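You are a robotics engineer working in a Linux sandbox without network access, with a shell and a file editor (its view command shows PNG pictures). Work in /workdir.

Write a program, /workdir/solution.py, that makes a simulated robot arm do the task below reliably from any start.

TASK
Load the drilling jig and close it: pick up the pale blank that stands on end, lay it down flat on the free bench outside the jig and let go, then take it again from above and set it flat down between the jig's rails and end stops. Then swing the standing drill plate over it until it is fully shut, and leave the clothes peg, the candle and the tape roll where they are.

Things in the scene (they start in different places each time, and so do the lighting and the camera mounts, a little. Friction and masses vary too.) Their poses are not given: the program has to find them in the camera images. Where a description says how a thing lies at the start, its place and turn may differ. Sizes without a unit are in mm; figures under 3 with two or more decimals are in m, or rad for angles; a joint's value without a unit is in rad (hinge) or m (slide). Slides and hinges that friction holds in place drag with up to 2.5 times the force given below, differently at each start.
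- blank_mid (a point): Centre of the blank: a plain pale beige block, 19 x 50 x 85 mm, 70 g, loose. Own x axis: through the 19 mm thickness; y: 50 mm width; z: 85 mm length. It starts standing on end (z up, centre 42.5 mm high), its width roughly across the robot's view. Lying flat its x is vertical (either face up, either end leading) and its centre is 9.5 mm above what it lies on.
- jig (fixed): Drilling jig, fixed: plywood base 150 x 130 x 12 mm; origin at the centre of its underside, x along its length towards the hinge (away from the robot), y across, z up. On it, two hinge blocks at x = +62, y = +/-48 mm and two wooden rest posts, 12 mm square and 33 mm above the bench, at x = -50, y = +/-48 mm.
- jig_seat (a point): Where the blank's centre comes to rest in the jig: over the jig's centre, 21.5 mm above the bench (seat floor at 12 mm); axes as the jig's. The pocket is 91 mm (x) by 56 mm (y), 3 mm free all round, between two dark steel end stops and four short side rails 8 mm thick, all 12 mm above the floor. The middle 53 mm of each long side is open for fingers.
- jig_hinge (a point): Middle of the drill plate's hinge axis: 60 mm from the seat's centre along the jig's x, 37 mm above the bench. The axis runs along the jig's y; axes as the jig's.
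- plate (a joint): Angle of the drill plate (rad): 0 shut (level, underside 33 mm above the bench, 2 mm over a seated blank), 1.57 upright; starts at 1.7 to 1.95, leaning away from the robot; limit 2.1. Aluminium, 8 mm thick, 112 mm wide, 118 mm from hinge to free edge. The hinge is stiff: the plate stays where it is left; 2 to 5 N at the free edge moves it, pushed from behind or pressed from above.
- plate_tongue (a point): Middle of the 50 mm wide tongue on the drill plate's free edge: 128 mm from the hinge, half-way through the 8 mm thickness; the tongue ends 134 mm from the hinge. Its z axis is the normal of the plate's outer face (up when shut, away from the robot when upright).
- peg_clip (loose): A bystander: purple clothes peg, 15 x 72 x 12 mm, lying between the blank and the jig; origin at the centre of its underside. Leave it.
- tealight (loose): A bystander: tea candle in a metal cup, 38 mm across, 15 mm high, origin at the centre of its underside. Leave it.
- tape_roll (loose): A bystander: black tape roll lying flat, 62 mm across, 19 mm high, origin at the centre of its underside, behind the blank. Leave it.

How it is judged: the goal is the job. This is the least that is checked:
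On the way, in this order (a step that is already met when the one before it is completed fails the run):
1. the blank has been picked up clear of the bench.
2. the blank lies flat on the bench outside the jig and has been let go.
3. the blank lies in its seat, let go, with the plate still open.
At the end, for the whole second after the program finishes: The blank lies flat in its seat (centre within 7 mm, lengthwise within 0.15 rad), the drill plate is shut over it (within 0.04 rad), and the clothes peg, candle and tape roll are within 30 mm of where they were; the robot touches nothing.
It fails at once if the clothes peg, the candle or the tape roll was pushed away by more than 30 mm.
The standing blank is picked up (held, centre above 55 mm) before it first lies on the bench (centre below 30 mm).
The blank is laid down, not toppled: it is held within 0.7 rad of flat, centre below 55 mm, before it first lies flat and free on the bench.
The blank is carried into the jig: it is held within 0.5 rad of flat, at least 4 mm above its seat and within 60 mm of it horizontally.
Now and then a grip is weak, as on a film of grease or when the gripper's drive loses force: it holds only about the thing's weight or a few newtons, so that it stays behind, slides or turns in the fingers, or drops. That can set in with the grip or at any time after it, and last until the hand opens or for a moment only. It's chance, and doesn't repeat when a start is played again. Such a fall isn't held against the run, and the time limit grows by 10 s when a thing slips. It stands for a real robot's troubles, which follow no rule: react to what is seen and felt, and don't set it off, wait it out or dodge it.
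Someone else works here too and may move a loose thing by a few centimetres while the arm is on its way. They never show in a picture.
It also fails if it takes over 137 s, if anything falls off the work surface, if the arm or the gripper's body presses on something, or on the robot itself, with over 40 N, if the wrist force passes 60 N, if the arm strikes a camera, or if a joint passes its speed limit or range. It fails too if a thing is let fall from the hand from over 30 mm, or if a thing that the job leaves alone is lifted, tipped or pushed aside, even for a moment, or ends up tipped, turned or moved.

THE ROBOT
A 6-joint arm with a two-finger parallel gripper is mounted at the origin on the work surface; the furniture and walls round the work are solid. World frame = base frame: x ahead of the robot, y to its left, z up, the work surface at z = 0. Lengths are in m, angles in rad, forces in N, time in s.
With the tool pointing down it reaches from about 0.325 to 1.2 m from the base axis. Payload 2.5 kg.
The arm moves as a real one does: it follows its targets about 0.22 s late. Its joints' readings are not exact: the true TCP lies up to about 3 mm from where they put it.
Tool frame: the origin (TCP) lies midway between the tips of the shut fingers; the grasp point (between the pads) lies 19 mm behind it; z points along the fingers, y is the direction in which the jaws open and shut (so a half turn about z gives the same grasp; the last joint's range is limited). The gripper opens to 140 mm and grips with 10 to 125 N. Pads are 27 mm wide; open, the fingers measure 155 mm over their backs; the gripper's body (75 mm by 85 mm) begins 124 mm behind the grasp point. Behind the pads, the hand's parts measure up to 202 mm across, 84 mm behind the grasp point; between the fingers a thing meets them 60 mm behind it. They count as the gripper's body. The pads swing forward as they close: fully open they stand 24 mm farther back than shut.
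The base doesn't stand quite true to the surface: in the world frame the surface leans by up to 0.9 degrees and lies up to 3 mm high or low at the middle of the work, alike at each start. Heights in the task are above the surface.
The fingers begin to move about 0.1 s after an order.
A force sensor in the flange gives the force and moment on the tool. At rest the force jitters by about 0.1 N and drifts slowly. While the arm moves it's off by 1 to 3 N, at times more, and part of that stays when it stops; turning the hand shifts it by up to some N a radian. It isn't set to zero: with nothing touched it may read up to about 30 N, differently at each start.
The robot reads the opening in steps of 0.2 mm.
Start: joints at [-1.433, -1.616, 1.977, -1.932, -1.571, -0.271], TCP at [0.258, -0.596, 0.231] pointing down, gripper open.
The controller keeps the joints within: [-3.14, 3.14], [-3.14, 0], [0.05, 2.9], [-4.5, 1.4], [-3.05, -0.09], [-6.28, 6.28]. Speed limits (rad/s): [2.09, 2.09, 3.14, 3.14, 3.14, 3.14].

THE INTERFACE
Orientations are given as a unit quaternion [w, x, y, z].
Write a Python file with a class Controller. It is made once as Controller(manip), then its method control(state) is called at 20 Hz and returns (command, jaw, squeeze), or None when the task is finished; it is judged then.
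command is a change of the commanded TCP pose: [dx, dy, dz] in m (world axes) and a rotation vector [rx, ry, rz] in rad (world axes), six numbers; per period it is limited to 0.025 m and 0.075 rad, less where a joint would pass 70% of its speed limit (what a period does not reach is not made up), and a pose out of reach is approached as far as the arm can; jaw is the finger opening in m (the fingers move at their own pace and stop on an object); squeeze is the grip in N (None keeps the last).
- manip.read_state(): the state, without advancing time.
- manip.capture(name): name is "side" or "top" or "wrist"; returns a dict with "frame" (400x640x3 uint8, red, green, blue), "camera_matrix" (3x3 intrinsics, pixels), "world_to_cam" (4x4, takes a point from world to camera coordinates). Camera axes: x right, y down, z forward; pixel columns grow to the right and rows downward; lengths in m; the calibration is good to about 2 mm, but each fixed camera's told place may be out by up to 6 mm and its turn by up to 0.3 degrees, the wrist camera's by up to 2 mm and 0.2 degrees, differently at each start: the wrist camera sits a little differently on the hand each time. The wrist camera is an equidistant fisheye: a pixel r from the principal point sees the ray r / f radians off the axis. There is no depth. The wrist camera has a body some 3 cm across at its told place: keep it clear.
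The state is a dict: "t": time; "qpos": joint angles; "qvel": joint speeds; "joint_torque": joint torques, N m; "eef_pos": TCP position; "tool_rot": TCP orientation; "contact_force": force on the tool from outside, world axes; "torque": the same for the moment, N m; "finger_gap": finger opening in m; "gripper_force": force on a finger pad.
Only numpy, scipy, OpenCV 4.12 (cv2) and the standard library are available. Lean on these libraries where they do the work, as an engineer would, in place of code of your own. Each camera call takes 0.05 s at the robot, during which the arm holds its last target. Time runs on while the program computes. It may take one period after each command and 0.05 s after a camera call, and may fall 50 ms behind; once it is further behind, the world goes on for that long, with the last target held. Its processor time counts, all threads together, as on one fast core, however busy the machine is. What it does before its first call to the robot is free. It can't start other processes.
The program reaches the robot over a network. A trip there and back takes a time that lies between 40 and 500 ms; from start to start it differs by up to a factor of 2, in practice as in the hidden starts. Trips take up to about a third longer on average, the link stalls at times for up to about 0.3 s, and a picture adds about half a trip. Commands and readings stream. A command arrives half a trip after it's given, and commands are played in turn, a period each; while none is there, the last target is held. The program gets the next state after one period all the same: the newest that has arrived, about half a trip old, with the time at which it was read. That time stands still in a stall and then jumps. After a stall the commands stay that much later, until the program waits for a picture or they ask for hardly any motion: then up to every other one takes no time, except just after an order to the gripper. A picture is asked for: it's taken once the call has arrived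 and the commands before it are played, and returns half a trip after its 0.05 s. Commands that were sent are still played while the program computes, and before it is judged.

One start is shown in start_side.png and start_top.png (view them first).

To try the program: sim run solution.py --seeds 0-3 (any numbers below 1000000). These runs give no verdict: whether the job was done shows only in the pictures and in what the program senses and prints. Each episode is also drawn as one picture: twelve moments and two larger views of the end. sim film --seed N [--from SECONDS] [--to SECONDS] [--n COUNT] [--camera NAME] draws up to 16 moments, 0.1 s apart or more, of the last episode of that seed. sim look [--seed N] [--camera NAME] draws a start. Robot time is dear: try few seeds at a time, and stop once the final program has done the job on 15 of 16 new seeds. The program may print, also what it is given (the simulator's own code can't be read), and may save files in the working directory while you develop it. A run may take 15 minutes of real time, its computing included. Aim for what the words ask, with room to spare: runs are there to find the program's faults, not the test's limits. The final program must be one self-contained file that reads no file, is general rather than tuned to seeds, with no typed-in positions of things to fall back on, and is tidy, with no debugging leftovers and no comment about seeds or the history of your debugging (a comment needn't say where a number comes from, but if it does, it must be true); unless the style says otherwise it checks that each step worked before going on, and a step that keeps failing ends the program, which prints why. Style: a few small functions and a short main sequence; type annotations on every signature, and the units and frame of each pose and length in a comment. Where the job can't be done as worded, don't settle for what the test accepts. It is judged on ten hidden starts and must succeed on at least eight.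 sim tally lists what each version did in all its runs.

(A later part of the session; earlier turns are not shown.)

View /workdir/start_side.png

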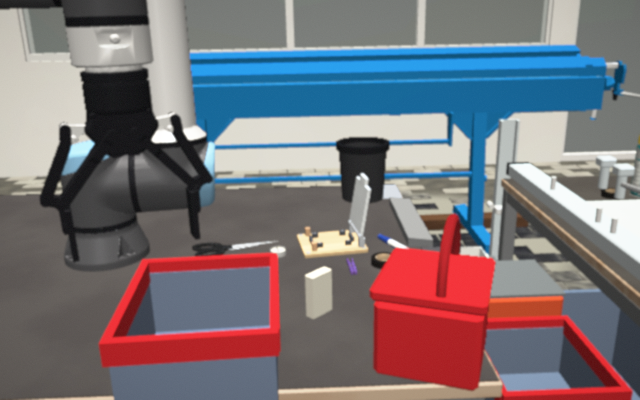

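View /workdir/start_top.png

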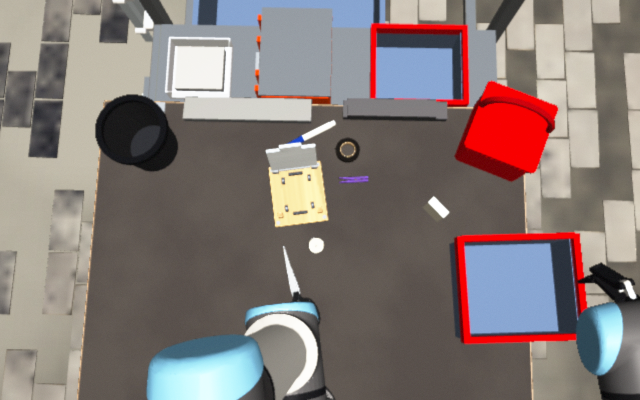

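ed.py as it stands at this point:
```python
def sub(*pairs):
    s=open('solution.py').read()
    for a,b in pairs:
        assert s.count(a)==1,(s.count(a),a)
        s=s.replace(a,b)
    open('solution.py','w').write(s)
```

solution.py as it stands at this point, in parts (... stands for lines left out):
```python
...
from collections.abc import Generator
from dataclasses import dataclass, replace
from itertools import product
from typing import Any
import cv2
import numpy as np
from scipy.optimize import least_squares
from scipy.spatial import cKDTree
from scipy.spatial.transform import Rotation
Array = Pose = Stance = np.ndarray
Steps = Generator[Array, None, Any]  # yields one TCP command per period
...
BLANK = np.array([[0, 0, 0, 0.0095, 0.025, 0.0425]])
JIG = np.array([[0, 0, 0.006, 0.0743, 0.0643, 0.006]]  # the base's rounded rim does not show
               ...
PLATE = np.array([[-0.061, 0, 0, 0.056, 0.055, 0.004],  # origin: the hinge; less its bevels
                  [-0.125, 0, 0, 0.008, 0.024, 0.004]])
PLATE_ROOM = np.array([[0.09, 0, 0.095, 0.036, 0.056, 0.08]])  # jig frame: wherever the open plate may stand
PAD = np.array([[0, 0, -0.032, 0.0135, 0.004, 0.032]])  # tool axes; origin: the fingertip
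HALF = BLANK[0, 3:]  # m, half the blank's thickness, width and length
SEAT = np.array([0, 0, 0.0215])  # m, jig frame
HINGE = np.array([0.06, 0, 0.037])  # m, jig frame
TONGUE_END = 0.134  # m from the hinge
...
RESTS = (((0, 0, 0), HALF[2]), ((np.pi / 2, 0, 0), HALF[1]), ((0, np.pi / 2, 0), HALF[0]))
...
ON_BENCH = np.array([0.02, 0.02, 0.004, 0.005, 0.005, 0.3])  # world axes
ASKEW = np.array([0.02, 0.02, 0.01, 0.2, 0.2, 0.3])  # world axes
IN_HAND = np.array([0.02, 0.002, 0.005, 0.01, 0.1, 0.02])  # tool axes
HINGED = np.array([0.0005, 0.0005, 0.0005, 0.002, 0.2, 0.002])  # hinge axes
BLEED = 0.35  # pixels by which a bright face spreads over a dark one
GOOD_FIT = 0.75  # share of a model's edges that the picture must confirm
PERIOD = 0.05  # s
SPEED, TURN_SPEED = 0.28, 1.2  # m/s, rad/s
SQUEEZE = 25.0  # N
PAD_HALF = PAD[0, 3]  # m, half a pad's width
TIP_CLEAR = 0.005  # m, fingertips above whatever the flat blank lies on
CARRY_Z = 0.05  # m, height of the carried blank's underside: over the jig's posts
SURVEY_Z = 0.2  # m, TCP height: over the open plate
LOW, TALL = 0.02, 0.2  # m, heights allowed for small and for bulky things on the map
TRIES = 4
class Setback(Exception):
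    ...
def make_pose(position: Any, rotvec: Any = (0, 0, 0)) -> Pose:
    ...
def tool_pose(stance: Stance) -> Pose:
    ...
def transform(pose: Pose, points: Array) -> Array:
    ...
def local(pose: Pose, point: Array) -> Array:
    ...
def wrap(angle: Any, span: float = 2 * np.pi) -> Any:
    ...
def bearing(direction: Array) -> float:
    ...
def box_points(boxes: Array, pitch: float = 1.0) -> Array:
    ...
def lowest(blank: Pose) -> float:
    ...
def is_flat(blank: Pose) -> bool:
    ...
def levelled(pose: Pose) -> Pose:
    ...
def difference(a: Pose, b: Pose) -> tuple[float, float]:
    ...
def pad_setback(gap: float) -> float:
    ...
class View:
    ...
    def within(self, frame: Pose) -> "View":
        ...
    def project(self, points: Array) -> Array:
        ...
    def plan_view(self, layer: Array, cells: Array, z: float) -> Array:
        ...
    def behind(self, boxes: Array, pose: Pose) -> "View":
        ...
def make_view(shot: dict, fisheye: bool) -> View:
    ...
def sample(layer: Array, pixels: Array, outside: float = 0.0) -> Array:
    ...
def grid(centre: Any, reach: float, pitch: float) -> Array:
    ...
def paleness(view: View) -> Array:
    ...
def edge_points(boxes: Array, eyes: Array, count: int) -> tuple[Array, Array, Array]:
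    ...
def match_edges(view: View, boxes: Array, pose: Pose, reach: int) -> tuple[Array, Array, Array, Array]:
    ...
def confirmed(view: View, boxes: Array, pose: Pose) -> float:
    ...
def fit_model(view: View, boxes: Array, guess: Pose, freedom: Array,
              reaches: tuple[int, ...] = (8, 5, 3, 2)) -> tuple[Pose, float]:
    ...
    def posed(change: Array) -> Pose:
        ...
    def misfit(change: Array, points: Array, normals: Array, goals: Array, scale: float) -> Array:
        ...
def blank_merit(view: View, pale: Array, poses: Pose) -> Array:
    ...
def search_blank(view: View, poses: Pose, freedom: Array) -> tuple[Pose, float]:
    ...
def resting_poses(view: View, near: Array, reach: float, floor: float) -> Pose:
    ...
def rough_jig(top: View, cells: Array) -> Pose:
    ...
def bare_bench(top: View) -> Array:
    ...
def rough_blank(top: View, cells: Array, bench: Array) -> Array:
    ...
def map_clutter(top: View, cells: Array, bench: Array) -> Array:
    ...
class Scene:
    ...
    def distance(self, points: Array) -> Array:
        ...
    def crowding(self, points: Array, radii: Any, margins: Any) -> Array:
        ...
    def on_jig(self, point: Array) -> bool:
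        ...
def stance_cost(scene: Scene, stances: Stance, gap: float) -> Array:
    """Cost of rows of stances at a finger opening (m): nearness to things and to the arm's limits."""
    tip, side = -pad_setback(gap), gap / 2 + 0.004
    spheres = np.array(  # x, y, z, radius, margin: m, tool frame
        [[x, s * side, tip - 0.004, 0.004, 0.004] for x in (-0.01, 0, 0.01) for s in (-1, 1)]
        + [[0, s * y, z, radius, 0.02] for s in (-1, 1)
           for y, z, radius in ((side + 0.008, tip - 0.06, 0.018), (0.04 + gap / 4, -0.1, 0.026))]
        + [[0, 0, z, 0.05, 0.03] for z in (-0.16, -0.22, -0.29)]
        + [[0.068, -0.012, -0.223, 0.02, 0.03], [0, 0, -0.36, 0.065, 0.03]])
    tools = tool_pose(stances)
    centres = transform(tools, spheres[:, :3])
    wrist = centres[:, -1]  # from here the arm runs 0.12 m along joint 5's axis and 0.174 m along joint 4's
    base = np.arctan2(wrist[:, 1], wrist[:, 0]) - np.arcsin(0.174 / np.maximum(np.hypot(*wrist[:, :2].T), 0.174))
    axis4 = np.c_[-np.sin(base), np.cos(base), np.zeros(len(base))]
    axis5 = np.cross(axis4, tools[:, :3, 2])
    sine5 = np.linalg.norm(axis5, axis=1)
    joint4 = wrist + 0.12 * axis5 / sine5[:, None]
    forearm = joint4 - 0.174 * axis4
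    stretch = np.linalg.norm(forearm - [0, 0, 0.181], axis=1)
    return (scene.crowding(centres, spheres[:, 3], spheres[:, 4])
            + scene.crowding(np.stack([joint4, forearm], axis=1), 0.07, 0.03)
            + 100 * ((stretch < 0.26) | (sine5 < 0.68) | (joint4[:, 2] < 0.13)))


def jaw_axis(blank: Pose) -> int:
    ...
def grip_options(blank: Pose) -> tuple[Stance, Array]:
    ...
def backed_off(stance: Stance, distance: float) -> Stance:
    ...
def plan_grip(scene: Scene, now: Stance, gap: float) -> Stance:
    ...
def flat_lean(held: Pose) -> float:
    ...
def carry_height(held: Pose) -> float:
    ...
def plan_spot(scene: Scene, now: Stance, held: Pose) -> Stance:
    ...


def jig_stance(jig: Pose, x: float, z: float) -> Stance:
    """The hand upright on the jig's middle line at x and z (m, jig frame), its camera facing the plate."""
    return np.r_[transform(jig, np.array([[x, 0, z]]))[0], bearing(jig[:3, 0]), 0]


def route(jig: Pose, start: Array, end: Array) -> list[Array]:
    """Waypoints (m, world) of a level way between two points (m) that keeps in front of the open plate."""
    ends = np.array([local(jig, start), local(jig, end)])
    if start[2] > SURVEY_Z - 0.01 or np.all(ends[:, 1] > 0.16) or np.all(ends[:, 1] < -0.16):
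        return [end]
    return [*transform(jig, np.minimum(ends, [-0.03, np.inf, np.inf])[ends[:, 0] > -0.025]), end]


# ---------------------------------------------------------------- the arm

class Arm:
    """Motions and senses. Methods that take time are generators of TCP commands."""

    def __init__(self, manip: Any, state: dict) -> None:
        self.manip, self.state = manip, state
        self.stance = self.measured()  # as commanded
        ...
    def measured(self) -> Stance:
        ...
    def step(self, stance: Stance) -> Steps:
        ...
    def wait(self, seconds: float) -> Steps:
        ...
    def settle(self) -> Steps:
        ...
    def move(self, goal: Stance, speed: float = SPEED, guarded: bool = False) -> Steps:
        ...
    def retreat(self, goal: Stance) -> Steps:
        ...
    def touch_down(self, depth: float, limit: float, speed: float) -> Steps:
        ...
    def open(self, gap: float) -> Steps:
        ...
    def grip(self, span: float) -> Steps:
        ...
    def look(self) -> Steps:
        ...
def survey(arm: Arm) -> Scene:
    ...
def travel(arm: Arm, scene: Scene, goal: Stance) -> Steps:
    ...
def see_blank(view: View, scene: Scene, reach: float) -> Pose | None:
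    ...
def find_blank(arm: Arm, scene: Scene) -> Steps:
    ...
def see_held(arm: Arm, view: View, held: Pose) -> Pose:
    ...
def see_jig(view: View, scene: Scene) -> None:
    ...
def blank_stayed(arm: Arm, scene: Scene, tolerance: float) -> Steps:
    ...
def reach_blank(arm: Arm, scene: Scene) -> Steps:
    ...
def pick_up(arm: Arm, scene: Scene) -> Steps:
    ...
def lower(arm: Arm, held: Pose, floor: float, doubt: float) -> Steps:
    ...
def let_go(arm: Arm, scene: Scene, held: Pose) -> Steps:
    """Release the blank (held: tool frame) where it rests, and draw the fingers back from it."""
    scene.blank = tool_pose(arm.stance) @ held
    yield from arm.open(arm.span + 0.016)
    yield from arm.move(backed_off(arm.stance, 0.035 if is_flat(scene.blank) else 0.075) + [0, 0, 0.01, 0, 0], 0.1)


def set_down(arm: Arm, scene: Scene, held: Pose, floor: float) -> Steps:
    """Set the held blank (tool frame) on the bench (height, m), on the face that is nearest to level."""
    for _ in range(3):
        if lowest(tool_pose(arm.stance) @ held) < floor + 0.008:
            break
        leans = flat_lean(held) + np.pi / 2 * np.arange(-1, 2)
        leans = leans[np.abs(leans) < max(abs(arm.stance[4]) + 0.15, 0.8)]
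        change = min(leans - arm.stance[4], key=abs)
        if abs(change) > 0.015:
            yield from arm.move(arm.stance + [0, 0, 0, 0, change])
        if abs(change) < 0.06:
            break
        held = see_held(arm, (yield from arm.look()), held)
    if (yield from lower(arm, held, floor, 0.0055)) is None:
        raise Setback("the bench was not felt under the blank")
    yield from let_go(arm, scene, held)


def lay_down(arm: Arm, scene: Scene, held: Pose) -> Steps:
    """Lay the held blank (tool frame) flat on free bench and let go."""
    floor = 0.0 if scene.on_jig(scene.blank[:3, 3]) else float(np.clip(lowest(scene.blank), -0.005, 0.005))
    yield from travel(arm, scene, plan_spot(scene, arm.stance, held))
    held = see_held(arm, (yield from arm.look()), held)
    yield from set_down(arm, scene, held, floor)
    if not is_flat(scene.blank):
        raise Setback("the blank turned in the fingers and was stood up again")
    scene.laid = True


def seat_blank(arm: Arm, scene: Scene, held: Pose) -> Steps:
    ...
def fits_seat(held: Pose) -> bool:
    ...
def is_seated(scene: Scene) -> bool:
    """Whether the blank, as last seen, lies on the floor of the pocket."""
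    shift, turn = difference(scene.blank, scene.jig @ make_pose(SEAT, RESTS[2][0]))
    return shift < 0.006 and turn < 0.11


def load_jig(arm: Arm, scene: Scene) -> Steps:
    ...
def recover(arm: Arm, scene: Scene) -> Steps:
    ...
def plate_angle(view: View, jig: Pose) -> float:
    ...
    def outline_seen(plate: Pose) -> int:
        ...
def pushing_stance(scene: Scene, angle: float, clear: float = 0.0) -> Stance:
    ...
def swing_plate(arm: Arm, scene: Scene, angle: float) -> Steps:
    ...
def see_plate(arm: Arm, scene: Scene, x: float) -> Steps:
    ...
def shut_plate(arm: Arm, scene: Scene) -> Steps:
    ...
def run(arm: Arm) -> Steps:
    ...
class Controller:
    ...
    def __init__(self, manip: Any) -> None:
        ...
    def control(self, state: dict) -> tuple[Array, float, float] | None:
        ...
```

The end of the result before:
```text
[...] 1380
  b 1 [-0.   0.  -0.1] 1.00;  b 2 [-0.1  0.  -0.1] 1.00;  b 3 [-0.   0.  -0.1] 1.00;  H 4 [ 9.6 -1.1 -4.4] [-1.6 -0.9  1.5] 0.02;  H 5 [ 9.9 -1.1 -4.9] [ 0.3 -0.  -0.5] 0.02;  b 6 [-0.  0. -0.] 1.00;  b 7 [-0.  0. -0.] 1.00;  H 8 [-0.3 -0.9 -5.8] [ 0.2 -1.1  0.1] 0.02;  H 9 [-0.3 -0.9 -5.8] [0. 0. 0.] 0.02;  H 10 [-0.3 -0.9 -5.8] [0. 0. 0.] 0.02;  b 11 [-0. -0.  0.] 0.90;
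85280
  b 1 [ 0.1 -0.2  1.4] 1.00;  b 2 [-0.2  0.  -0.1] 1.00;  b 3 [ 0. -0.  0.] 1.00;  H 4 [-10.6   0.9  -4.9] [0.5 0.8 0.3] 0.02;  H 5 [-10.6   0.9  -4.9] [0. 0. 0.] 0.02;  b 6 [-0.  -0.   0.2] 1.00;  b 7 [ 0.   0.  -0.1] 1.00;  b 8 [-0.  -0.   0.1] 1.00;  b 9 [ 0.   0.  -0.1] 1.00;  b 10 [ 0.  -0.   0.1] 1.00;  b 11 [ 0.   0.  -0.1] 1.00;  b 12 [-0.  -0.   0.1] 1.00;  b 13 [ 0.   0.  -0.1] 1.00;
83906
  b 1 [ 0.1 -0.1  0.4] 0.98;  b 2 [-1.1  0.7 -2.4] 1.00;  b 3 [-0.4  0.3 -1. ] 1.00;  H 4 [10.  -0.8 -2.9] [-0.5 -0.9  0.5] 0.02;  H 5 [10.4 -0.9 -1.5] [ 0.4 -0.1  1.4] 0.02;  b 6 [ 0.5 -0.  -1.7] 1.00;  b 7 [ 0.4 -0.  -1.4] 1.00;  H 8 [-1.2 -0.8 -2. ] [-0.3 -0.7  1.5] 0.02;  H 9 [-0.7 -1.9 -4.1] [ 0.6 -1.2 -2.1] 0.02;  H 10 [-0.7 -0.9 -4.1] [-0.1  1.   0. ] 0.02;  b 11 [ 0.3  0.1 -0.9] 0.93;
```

```bash
cd /workdir; python3 - <<'E'
from ed import sub
s=open('solution.py').read()
def part(a,b): return s[s.index(a):s.index(b)]
sub((part('def route(','# ---------------------------------------------------------------- the arm'),
'''def route(jig: Pose, start: Array, end: Array) -> list[Array]:
    """Waypoints (m, world) of a level way between two points (m) that keeps in front of the open plate."""
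    berth = 0.15  # m from the jig's middle line: the hand passes the plate's side
    ends = np.array([local(jig, start), local(jig, end)])
    if start[2] > SURVEY_Z - 0.01 or np.all(ends[:, 1] > berth) or np.all(ends[:, 1] < -berth):
        return [end]
    corners = [[-0.01, np.clip(y, -berth, berth), z] for x, y, z in ends if x > 0]
    return [*transform(jig, np.reshape(corners, (-1, 3))), end]


'''),
(part('def set_down(','def lay_down('),'''def set_down(arm: Arm, scene: Scene, held: Pose, floor: float) -> Steps:
    """Set the held blank (tool frame) on the bench (height, m), on the face that is nearest to level."""
    for attempt in range(TRIES + 1):
        height = lowest(tool_pose(arm.stance) @ held) - floor
        if height < 0.003:
            break
        leans = flat_lean(held) + np.pi / 2 * np.arange(-1, 2)
        leans = leans[np.abs(leans) < max(abs(arm.stance[4]) + 0.15, 0.8)]
        change = min(leans - arm.stance[4], key=abs) if attempt < 2 and height > 0.015 else 0.0
        if abs(change) > 0.015:
            yield from arm.move(arm.stance + [0, 0, 0, 0, change])
        if abs(change) < 0.06 and (yield from lower(arm, held, floor, 0.0055)) is not None:
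            break
        held = see_held(arm, (yield from arm.look()), held)
    else:
        raise Setback("the bench was not felt under the blank")
    yield from let_go(arm, scene, held)


'''),
("+ 100 * ((stretch < 0.26) |","+ 0.5 * (stretch < 0.27) + 100 * ((stretch < 0.24) |"),
('''    shift, turn = difference(scene.blank, scene.jig @ make_pose(SEAT, RESTS[2][0]))
    return shift < 0.006 and turn < 0.11
''','''    off = np.abs(local(scene.jig, scene.blank[:3, 3]) - SEAT)
    return bool(np.all(off < 0.0045)) and difference(scene.blank, scene.jig @ make_pose(SEAT, RESTS[2][0]))[1] < 0.11
'''))
E
cat solution.py dbg.py > dev.py; sim run dev.py --seeds 14,11,17,9,30,19 | cut -c1-170
```

```text
seed 14: ran (120.8 s, 1.74 s of it while the program computed)
  peaks (forces smoothed over 0.04 s; joint_speed as a share of its limit): {'wrist_N': 27.96, 'joint_speed': 0.42}
  printed:
    3.8 see_blank #1 ('[ 384.7391 -250.2662   45.0512] up=[-0.  0.  1.] yaw=1.414', 0.98) cpu0.05
    7.5 see_blank #2 ('[ 384.0205 -249.2827   39.3826] up=[-0.002 -0.001  1.   ] yaw=1.398', 1.0) cpu0.07
    11.4 see_blank #3 ('[ 383.1044 -249.3493   39.2713] up=[ 0.    -0.003  1.   ] yaw=1.426', 1.0) cpu0.04
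    14.0 see_held #4 (array([-10.2105,   0.8727,  -5.5361]), -0.788, 1.0) cpu0.02
    14.0 pick_up [ 0.3876 -0.2499  0.0825  2.969   0.7854]
    14.0 plan_spot #4 [ 0.4172 -0.2034  0.0818  0.8746 -0.788 ] cpu0.11
    19.2 see_held #5 (array([-11.0567,   1.1027,  -4.7609]), -0.768, 0.77) cpu0.02
    25.6 lower (-0.0032578710238732062, -0.0032933689320842965)
    28.9 see_blank #6 ('[ 425.187  -193.2567    7.0046] up=[1.    0.    0.001] yaw=-0.698', 1.0) cpu0.06
    32.2 see_blank #7 ('[ 425.5206 -192.8045    5.6645] up=[1.    0.001 0.001] yaw=-0.699', 1.0) cpu0.06
    34.8 see_held #8 (array([-0.5367,  1.0953, -4.7866]), 0.001, 0.87) cpu0.02
    34.8 pick_up [ 0.4252 -0.1933  0.0544  0.8727  0.    ]
    37.7 see_held #9 (array([-0.5367,  1.0953, -4.7866]), 0.001, 0.74) cpu0.02
    37.7 see_jig #9 ('[429.2387 217.5439  -5.9106] up=[-0.004 -0.001  1.   ] yaw=1.753', 0.8) cpu0.12
    40.9 see_held #10 (array([-0.5367,  1.0953, -4.7866]), 0.001, 0.84) cpu0.02
    40.9 see_jig #10 ('[429.4567 217.6045  -5.7216] up=[-0.003 -0.001  1.   ] yaw=1.753', 0.8) cpu0.10
    46.0 lower (0.006728460034555258, np.float64(0.006278441264305648))
    48.4 see_blank #11 ('[429.7165 217.6028  17.6378] up=[ 1.    -0.    -0.001] yaw=-1.390', 0.88) cpu0.06
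    48.4 is_seated #11 (True, array([ 0.1907, -0.0818, 23.3599]), (0.0018714302910830686, 0.0024664791497924416)) cpu0.00
    50.8 plate_angle #12 (1.836175952340842, 0.43790849673202614) cpu0.26
    64.9 swing_plate [-0.0398 -0.0002  0.0418]
    68.3 plate_angle #13 (0.48111319876830383, 0.3971631205673759) cpu0.26
    68.3 s: the plate still stands at 0.48 rad
    71.3 plate_angle #14 (0.017781301381985467, 0.6102941176470589) cpu0.25
    81.9 swing_plate [-0.0402  0.      0.0418]
    85.3 plate_angle #15 (0.4772230871451448, 0.3971631205673759) cpu0.25
    85.3 s: the plate still stands at 0.48 rad
    88.1 plate_angle #16 (0.0176187862849635, 0.6102941176470589) cpu0.24
    98.5 swing_plate [-0.0402  0.      0.0419]
    101.9 plate_angle #17 (0.47399094380804935, 0.3793103448275862) cpu0.23
    101.9 s: the plate still stands at 0.47 rad
    104.7 plate_angle #18 (0.01723747405688199, 0.6102941176470589) cpu0.23
    115.0 swing_plate [-0.0402  0.      0.0419]
    118.5 plate_angle #19 (0.4960526256730075, 0.4225352112676056) cpu0.25
    118.5 s: the plate still stands at 0.50 rad
    Stopped: the plate could not be shut.
    d/r85280.pkl
seed 11: ran (66.63 s, 1.2 s of it while the program computed)
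  peaks (forces smoothed over 0.04 s; joint_speed as a share of its limit): {'wrist_N': 24.39, 'joint_speed': 0.45}
  printed:
    3.9 see_blank #1 ('[ 466.4404 -170.247    42.7084] up=[-0. -0.  1.] yaw=2.102', 1.0) cpu0.05
    7.9 see_blank #2 ('[ 466.6151 -168.2827   39.3836] up=[-0.001 -0.005  1.   ] yaw=2.090', 0.86) cpu0.05
    11.6 see_blank #3 ('[ 466.2433 -168.6537   38.8622] up=[-0.    -0.005  1.   ] yaw=2.097', 0.84) cpu0.42
    14.4 see_held #4 (array([ 8.853 ,  1.0427, -2.3722]), 0.775, 0.76) cpu0.26
    14.4 pick_up [ 0.4698 -0.1665  0.0822  0.5191 -0.7854]
    14.4 plan_spot #4 [ 0.5687 -0.2292  0.0843  1.3045  0.775 ] cpu0.12
    19.1 see_held #5 (array([ 8.853 ,  1.0427, -2.3722]), 0.775, 0.94) cpu0.02
    23.4 lower (-0.00032036344003371665, -0.0037562044527024233)
    26.6 see_blank #6 ('[ 564.3175 -238.3978    8.367 ] up=[ 1. -0.  0.] yaw=2.874', 1.0) cpu0.06
    29.7 see_blank #7 ('[ 564.5104 -238.22      6.9024] up=[ 1.    -0.    -0.001] yaw=2.872', 1.0) cpu0.05
    32.1 see_held #8 (array([-0.4014,  1.4976, -3.9568]), -0.013, 0.97) cpu0.02
    32.1 pick_up [ 0.5643 -0.2384  0.0545  1.303   0.    ]
    35.8 see_held #9 (array([-0.4014,  1.4976, -3.9568]), -0.013, 1.0) cpu0.02
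    35.8 see_jig #9 ('[376.6298 250.5927  -6.7557] up=[0.006 0.002 1.   ] yaw=1.378', 0.87) cpu0.09
    38.8 see_held #10 (array([-0.4014,  1.4976, -3.9568]), -0.013, 0.95) cpu0.02
    38.8 see_jig #10 ('[376.2291 250.6627  -7.862 ] up=[-0.003  0.003  1.   ] yaw=1.379', 0.93) cpu0.10
    44.0 lower (0.004089478862833068, np.float64(0.0041379957001890216))
    46.4 see_blank #11 ('[376.714  250.9382  15.1218] up=[ 1.    -0.     0.001] yaw=1.373', 1.0) cpu0.05
    46.4 is_seated #11 (True, array([ 0.3619,  0.429 , 22.9837]), (0.0015863262729416798, 0.006740694405103637)) cpu0.00
    48.6 plate_angle #12 (1.7141513702953368, 0.6754966887417219) cpu0.23
    61.1 swing_plate [-0.0401  0.0001  0.043 ]
    64.5 plate_angle #13 (0.011696942367327587, 0.7555555555555555) cpu0.22
    Done: the blank is seated and the plate is shut.
    d/r87365.pkl
seed 17: ran (67.26 s, 0.85 s of it while the program computed)
  peaks (forces smoothed over 0.04 s; joint_speed as a share of its limit): {'wrist_N': 22.08, 'joint_speed': 0.39}
  printed:
    3.5 see_blank #1 ('[ 459.5763 -276.5189   45.9447] up=[-0.  0.  1.] yaw=1.313', 1.0) cpu0.05
    6.9 see_blank #2 ('[ 460.1044 -274.4655   39.8131] up=[-0.002 -0.002  1.   ] yaw=1.307', 1.0) cpu0.04
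    10.6 see_blank #3 ('[ 459.8469 -274.2159   40.1695] up=[ 0.    -0.004  1.   ] yaw=1.308', 1.0) cpu0.06
    13.0 see_held #4 (array([-10.9444,   0.4164,  -6.3456]), -0.951, 1.0) cpu0.02
    13.0 pick_up [ 0.4653 -0.2759  0.0838  2.8782  0.6109]
    13.0 plan_spot #4 [ 0.3635 -0.2592  0.0839  0.522  -0.9511] cpu0.15
    18.4 see_held #5 (array([-10.9444,   0.4164,  -6.3456]), -0.951, 0.95) cpu0.02
    23.4 lower (-0.0006494795573954697, -0.0024230462692967983)
    26.8 see_blank #6 ('[ 373.8394 -253.0059    7.8946] up=[1.    0.    0.001] yaw=-1.054', 1.0) cpu0.05
    29.8 see_blank #7 ('[ 374.2404 -252.8716    6.6795] up=[1.    0.001 0.002] yaw=-1.053', 1.0) cpu0.04
    32.1 see_held #8 (array([-0.415 , -0.0815, -5.3127]), -0.002, 0.86) cpu0.02
    32.1 pick_up [ 0.3738 -0.253   0.0543  0.517   0.    ]
    34.9 see_held #9 (array([-0.415 , -0.0815, -5.3127]), -0.002, 0.92) cpu0.02
    34.9 see_jig #9 ('[524.6134  54.7419  -1.906 ] up=[0.001 0.    1.   ] yaw=1.530', 0.9) cpu0.11
    37.4 see_held #10 (array([-0.415 , -0.0815, -5.3127]), -0.002, 0.94) cpu0.02
    37.4 see_jig #10 ('[524.6855  54.8611  -1.7744] up=[ 0.001 -0.001  1.   ] yaw=1.531', 0.87) cpu0.11
    42.4 lower (0.010594475882847962, np.float64(0.010225616247087363))
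    44.6 see_blank #11 ('[525.07    55.292   20.6284] up=[ 1. -0. -0.] yaw=-1.615', 1.0) cpu0.04
    44.6 is_seated #11 (True, array([ 0.3974,  0.4292, 22.4026]), (0.0010755228784661661, 0.005359360946639286)) cpu0.00
    46.9 plate_angle #12 (1.7309718787777781, 0.581081081081081) cpu0.31
    61.9 swing_plate [-0.0402 -0.0001  0.04  ]
    65.1 plate_angle #13 (0.010080420314668293, 0.7851851851851852) cpu0.26
    Done: the blank is seated and the plate is shut.
    d/r51306.pkl
seed 9: ran (91.22 s, 1.65 s of it while the program computed)
  peaks (forces smoothed over 0.04 s; joint_speed as a share of its limit): {'wrist_N': 21.27, 'joint_speed': 0.53}; upsets: ['blank was moved 22 mm at 6.9 s']
  printed:
    4.1 see_blank #1 ('[ 579.7528 -144.6006   45.3093] up=[ 0. -0.  1.] yaw=-1.728', 1.0) cpu0.37
    7.7 see_blank #2 ('[ 561.1091 -153.8912   42.4709] up=[0. 0. 1.] yaw=1.415', 1.0) cpu0.23
    9.5 see_blank #3 ('[ 560.7031 -153.9307   43.5081] up=[0. 0. 1.] yaw=1.417', 1.0) cpu0.05
    12.8 see_blank #4 ('[ 560.5054 -153.5554   43.3548] up=[0.001 0.    1.   ] yaw=1.418', 1.0) cpu0.05
    15.2 see_held #5 (array([11.6808,  1.2369, -6.2839]), 1.152, 1.0) cpu0.02
    15.2 pick_up [ 0.5539 -0.1529  0.0848  2.9878 -0.4363]
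    15.2 plan_spot #5 [ 0.3035 -0.2449  0.0865  3.2496  1.1523] cpu0.14
    19.6 see_held #6 (array([11.6808,  1.2369, -6.2839]), 1.152, 0.91) cpu0.02
    27.3 lower (-0.0033838043922116163, 0.0008456739924718112)
    34.2 see_blank #7 ('[ 313.5856 -242.3186    6.4762] up=[-1.    -0.     0.001] yaw=1.678', 1.0) cpu0.05
    37.0 see_blank #8 ('[ 313.8315 -242.1767    4.8538] up=[-1.    -0.     0.002] yaw=1.674', 1.0) cpu0.04
    39.6 see_held #9 (array([-0.1642,  1.5111, -5.4126]), -0.013, 0.85) cpu0.02
    39.6 pick_up [ 0.3138 -0.2422  0.0531  6.3903  0.    ]
    43.0 see_held #10 (array([-0.1642,  1.5111, -5.4126]), -0.013, 0.88) cpu0.02
    43.0 see_jig #10 ('[505.3372 202.284   -4.5875] up=[-0.006 -0.001  1.   ] yaw=1.715', 0.83) cpu0.11
    45.8 see_held #11 (array([-0.1642,  1.5111, -5.4126]), -0.013, 0.89) cpu0.02
    45.8 see_jig #11 ('[505.439  202.4394  -4.3081] up=[-0.004 -0.002  1.   ] yaw=1.717', 0.76) cpu0.11
    51.1 lower (0.007329466926303839, np.float64(0.007691867303945643))
    53.3 see_blank #12 ('[505.7405 202.4284  18.9238] up=[-1.     0.    -0.001] yaw=1.718', 0.96) cpu0.06
    53.3 is_seated #12 (True, array([ 0.196 , -0.094 , 23.2329]), (0.0017464528373784729, 0.0037515367838162014)) cpu0.00
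    55.5 plate_angle #13 (1.854383938624018, 0.54375) cpu0.24
    69.4 swing_plate [-0.0396 -0.0002  0.0415]
    72.7 plate_angle #14 (0.4791255484452354, 0.3916083916083916) cpu0.25
    72.7 s: the plate still stands at 0.48 rad
    75.3 plate_angle #15 (0.05496293403118714, 0.75) cpu0.22
    85.8 swing_plate [-0.0402 -0.      0.0415]
    89.1 plate_angle #16 (0.019523208911577227, 0.762962962962963) cpu0.25
    Done: the blank is seated and the plate is shut.
    d/r21195.pkl
seed 30: ran (137.62 s, 1.83 s of it while the program computed)
  peaks (forces smoothed over 0.04 s; joint_speed as a share of its limit): {'wrist_N': 24.65, 'joint_speed': 0.6}
  printed:
    4.7 see_blank #1 ('[ 622.9506 -112.7429   46.0986] up=[-0.  0.  1.] yaw=1.313', 0.95) cpu0.06
    8.4 see_blank #2 ('[ 622.5408 -111.6268   40.3596] up=[-0.  0.  1.] yaw=1.313', 1.0) cpu0.05
    12.4 see_blank #3 ('[ 621.6892 -111.2421   41.1893] up=[0.001 0.    1.   ] yaw=1.313', 1.0) cpu0.04
    15.0 see_held #4 (array([-15.4203,  -0.1544,  34.7067]), 1.031, 1.0) cpu0.28
    16.9 lower (0.0022470197806569656, -0.001319753540033837)
    18.8 s: the blank moved in the fingers as it was lifted
    22.0 see_blank #5 ('[ 619.9188 -111.2417   43.5528] up=[-0.  0.  1.] yaw=1.315', 1.0) cpu0.05
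    24.5 see_blank #6 ('[ 618.9828 -111.4744   40.2686] up=[-0. -0.  1.] yaw=1.312', 1.0) cpu0.04
    28.5 see_blank #7 ('[ 618.3325 -111.1901   40.7172] up=[0. 0. 1.] yaw=1.315', 1.0) cpu0.04
    31.2 see_held #8 (array([11.0734,  0.6036, -6.061 ]), 1.063, 1.0) cpu0.02
    31.2 pick_up [ 0.613  -0.1099  0.0838  2.8824 -0.5236]
    31.2 plan_spot #8 [0.3818 0.1422 0.0858 4.4532 1.0629] cpu0.12
    37.3 see_held #9 (array([11.0734,  0.6036, -6.061 ]), 1.063, 0.95) cpu0.02
    44.8 lower (-0.0044654144790937, -0.0017855498226288097)
    48.5 see_blank #10 ('[386.596  157.0712   2.8618] up=[-1. -0.  0.] yaw=2.878', 1.0) cpu0.06
    51.9 see_blank #11 ('[386.1876 156.5983   2.4266] up=[-1. -0. -0.] yaw=2.875', 1.0) cpu0.06
    54.6 see_held #12 (array([-0.4133,  0.5173, -6.0029]), 0.005, 1.0) cpu0.02
    54.6 pick_up [0.3866 0.1571 0.0534 4.4493 0.    ]
    57.6 see_held #13 (array([-0.4133,  0.5173, -6.0029]), 0.005, 1.0) cpu0.02
    57.6 see_jig #13 ('[577.162  178.4876  -4.3751] up=[ 0.001 -0.002  1.   ] yaw=1.634', 0.9) cpu0.12
    60.9 see_held #14 (array([-0.4133,  0.5173, -6.0029]), 0.005, 0.96) cpu0.02
    60.9 see_jig #14 ('[577.0549 178.515   -4.9451] up=[-0.003 -0.003  1.   ] yaw=1.631', 0.83) cpu0.12
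    65.9 lower (0.008229473422449972, np.float64(0.007054900219857186))
    68.4 see_blank #15 ('[577.382  178.2849  18.2814] up=[-1.    -0.     0.001] yaw=-1.507', 0.88) cpu0.06
    68.4 is_seated #15 (True, array([ 0.2404, -0.3306, 23.2264]), (0.0017740914698667158, 0.005113514155383399)) cpu0.00
    70.7 plate_angle #16 (1.8981592212367264, 0.5822784810126582) cpu0.30
    84.1 swing_plate [-0.0396 -0.0001  0.0433]
    87.5 plate_angle #17 (0.457723751567975, 0.34459459459459457) cpu0.23
    87.5 s: the plate still stands at 0.46 rad
    90.5 plate_angle #18 (0.03911234219829033, 0.7866666666666666) cpu0.26
    99.9 swing_plate [-0.0401 -0.      0.0433]
    103.4 plate_angle #19 (0.4556245428540215, 0.34459459459459457) cpu0.30
    103.4 s: the plate still stands at 0.46 rad
    106.4 plate_angle #20 (0.03933900240023738, 0.7866666666666666) cpu0.26
    115.8 swing_plate [-0.0402 -0.      0.0433]
    119.3 plate_angle #21 (0.46024870834517967, 0.348993288590604) cpu0.23
    119.3 s: the plate still stands at 0.46 rad
    122.3 plate_angle #22 (0.0391329520058708, 0.7866666666666666) cpu0.33
    d/r91598.pkl
    131.8 swing_plate [-0.0402 -0.      0.0433]
    135.3 plate_angle #23 (0.4600482702931971, 0.348993288590604) cpu0.24
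    135.3 s: the plate still stands at 0.46 rad
    Stopped: the plate could not be shut.
    d/r91598.pkl
seed 19: ran (71.71 s, 0.89 s of it while the program computed)
  peaks (forces smoothed over 0.04 s; joint_speed as a share of its limit): {'wrist_N': 27.36, 'joint_speed': 0.46}
  printed:
    4.6 see_blank #1 ('[504.694  -56.4959  45.1463] up=[-0.  0.  1.] yaw=1.342', 1.0) cpu0.05
    9.2 see_blank #2 ('[502.5205 -55.1806  40.6315] up=[-0.002 -0.002  1.   ] yaw=1.344', 1.0) cpu0.05
    13.0 see_blank #3 ('[502.1422 -55.0938  39.638 ] up=[ 0.001 -0.     1.   ] yaw=1.337', 1.0) cpu0.05
    15.6 see_held #4 (array([ 9.9275, -0.3529, -4.3684]), 0.861, 0.92) cpu0.02
    15.6 pick_up [ 0.5069 -0.0562  0.0838 -0.227  -0.6981]
    15.6 plan_spot #4 [ 0.5074 -0.1086  0.0842  1.6056  0.8608] cpu0.11
    20.6 see_held #5 (array([10.2352, -0.1847, -4.1225]), 0.856, 1.0) cpu0.02
    26.5 lower (-0.0025420642461141934, -0.002880866253754534)
    29.9 see_blank #6 ('[ 507.574  -121.2364    6.3872] up=[ 1.    -0.001 -0.   ] yaw=-3.109', 1.0) cpu0.05
    33.2 see_blank #7 ('[ 507.6806 -120.6756    5.8469] up=[ 1. -0.  0.] yaw=-3.112', 1.0) cpu0.05
    35.7 see_held #8 (array([-0.5571, -0.1246, -5.9875]), 0.0, 1.0) cpu0.02
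    35.7 pick_up [ 0.5076 -0.1212  0.0535  1.603   0.    ]
    39.8 see_held #9 (array([-0.5571, -0.1246, -5.9875]), 0.0, 0.92) cpu0.02
    39.8 see_jig #9 ('[523.9473 211.0292  -4.7385] up=[-0.004 -0.001  1.   ] yaw=1.392', 0.89) cpu0.11
    42.3 see_held #10 (array([-0.5571, -0.1246, -5.9875]), 0.0, 0.96) cpu0.02
    42.3 see_jig #10 ('[524.2052 211.0315  -4.4195] up=[-0.003 -0.001  1.   ] yaw=1.390', 0.85) cpu0.09
    47.3 lower (0.008357653057102314, np.float64(0.007580452741277341))
    49.7 see_blank #11 ('[524.4739 211.1075  18.1099] up=[1.    0.    0.001] yaw=1.388', 0.93) cpu0.05
    49.7 is_seated #11 (True, array([ 0.1911,  0.0959, 22.5301]), (0.001052079471212737, 0.002103021836625578)) cpu0.00
    52.1 plate_angle #12 (1.7553323811860198, 0.6329113924050633) cpu0.28
    66.0 swing_plate [-0.0396  0.      0.0419]
    69.4 plate_angle #13 (0.020170258797602956, 0.7910447761194029) cpu0.31
    Done: the blank is seated and the plate is shut.
    d/r38169.pkl
seed 9 drawn, picture: /workdir/pics/film_15_9.png
seed 11 drawn, picture: /workdir/pics/film_15_11.png
seed 14 drawn, picture: /workdir/pics/film_15_14.png
seed 17 drawn, picture: /workdir/pics/film_15_17.png
seed 19 drawn, picture: /workdir/pics/film_15_19.png
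seed 30 drawn, picture: /workdir/pics/film_15_30.png
6 run
```

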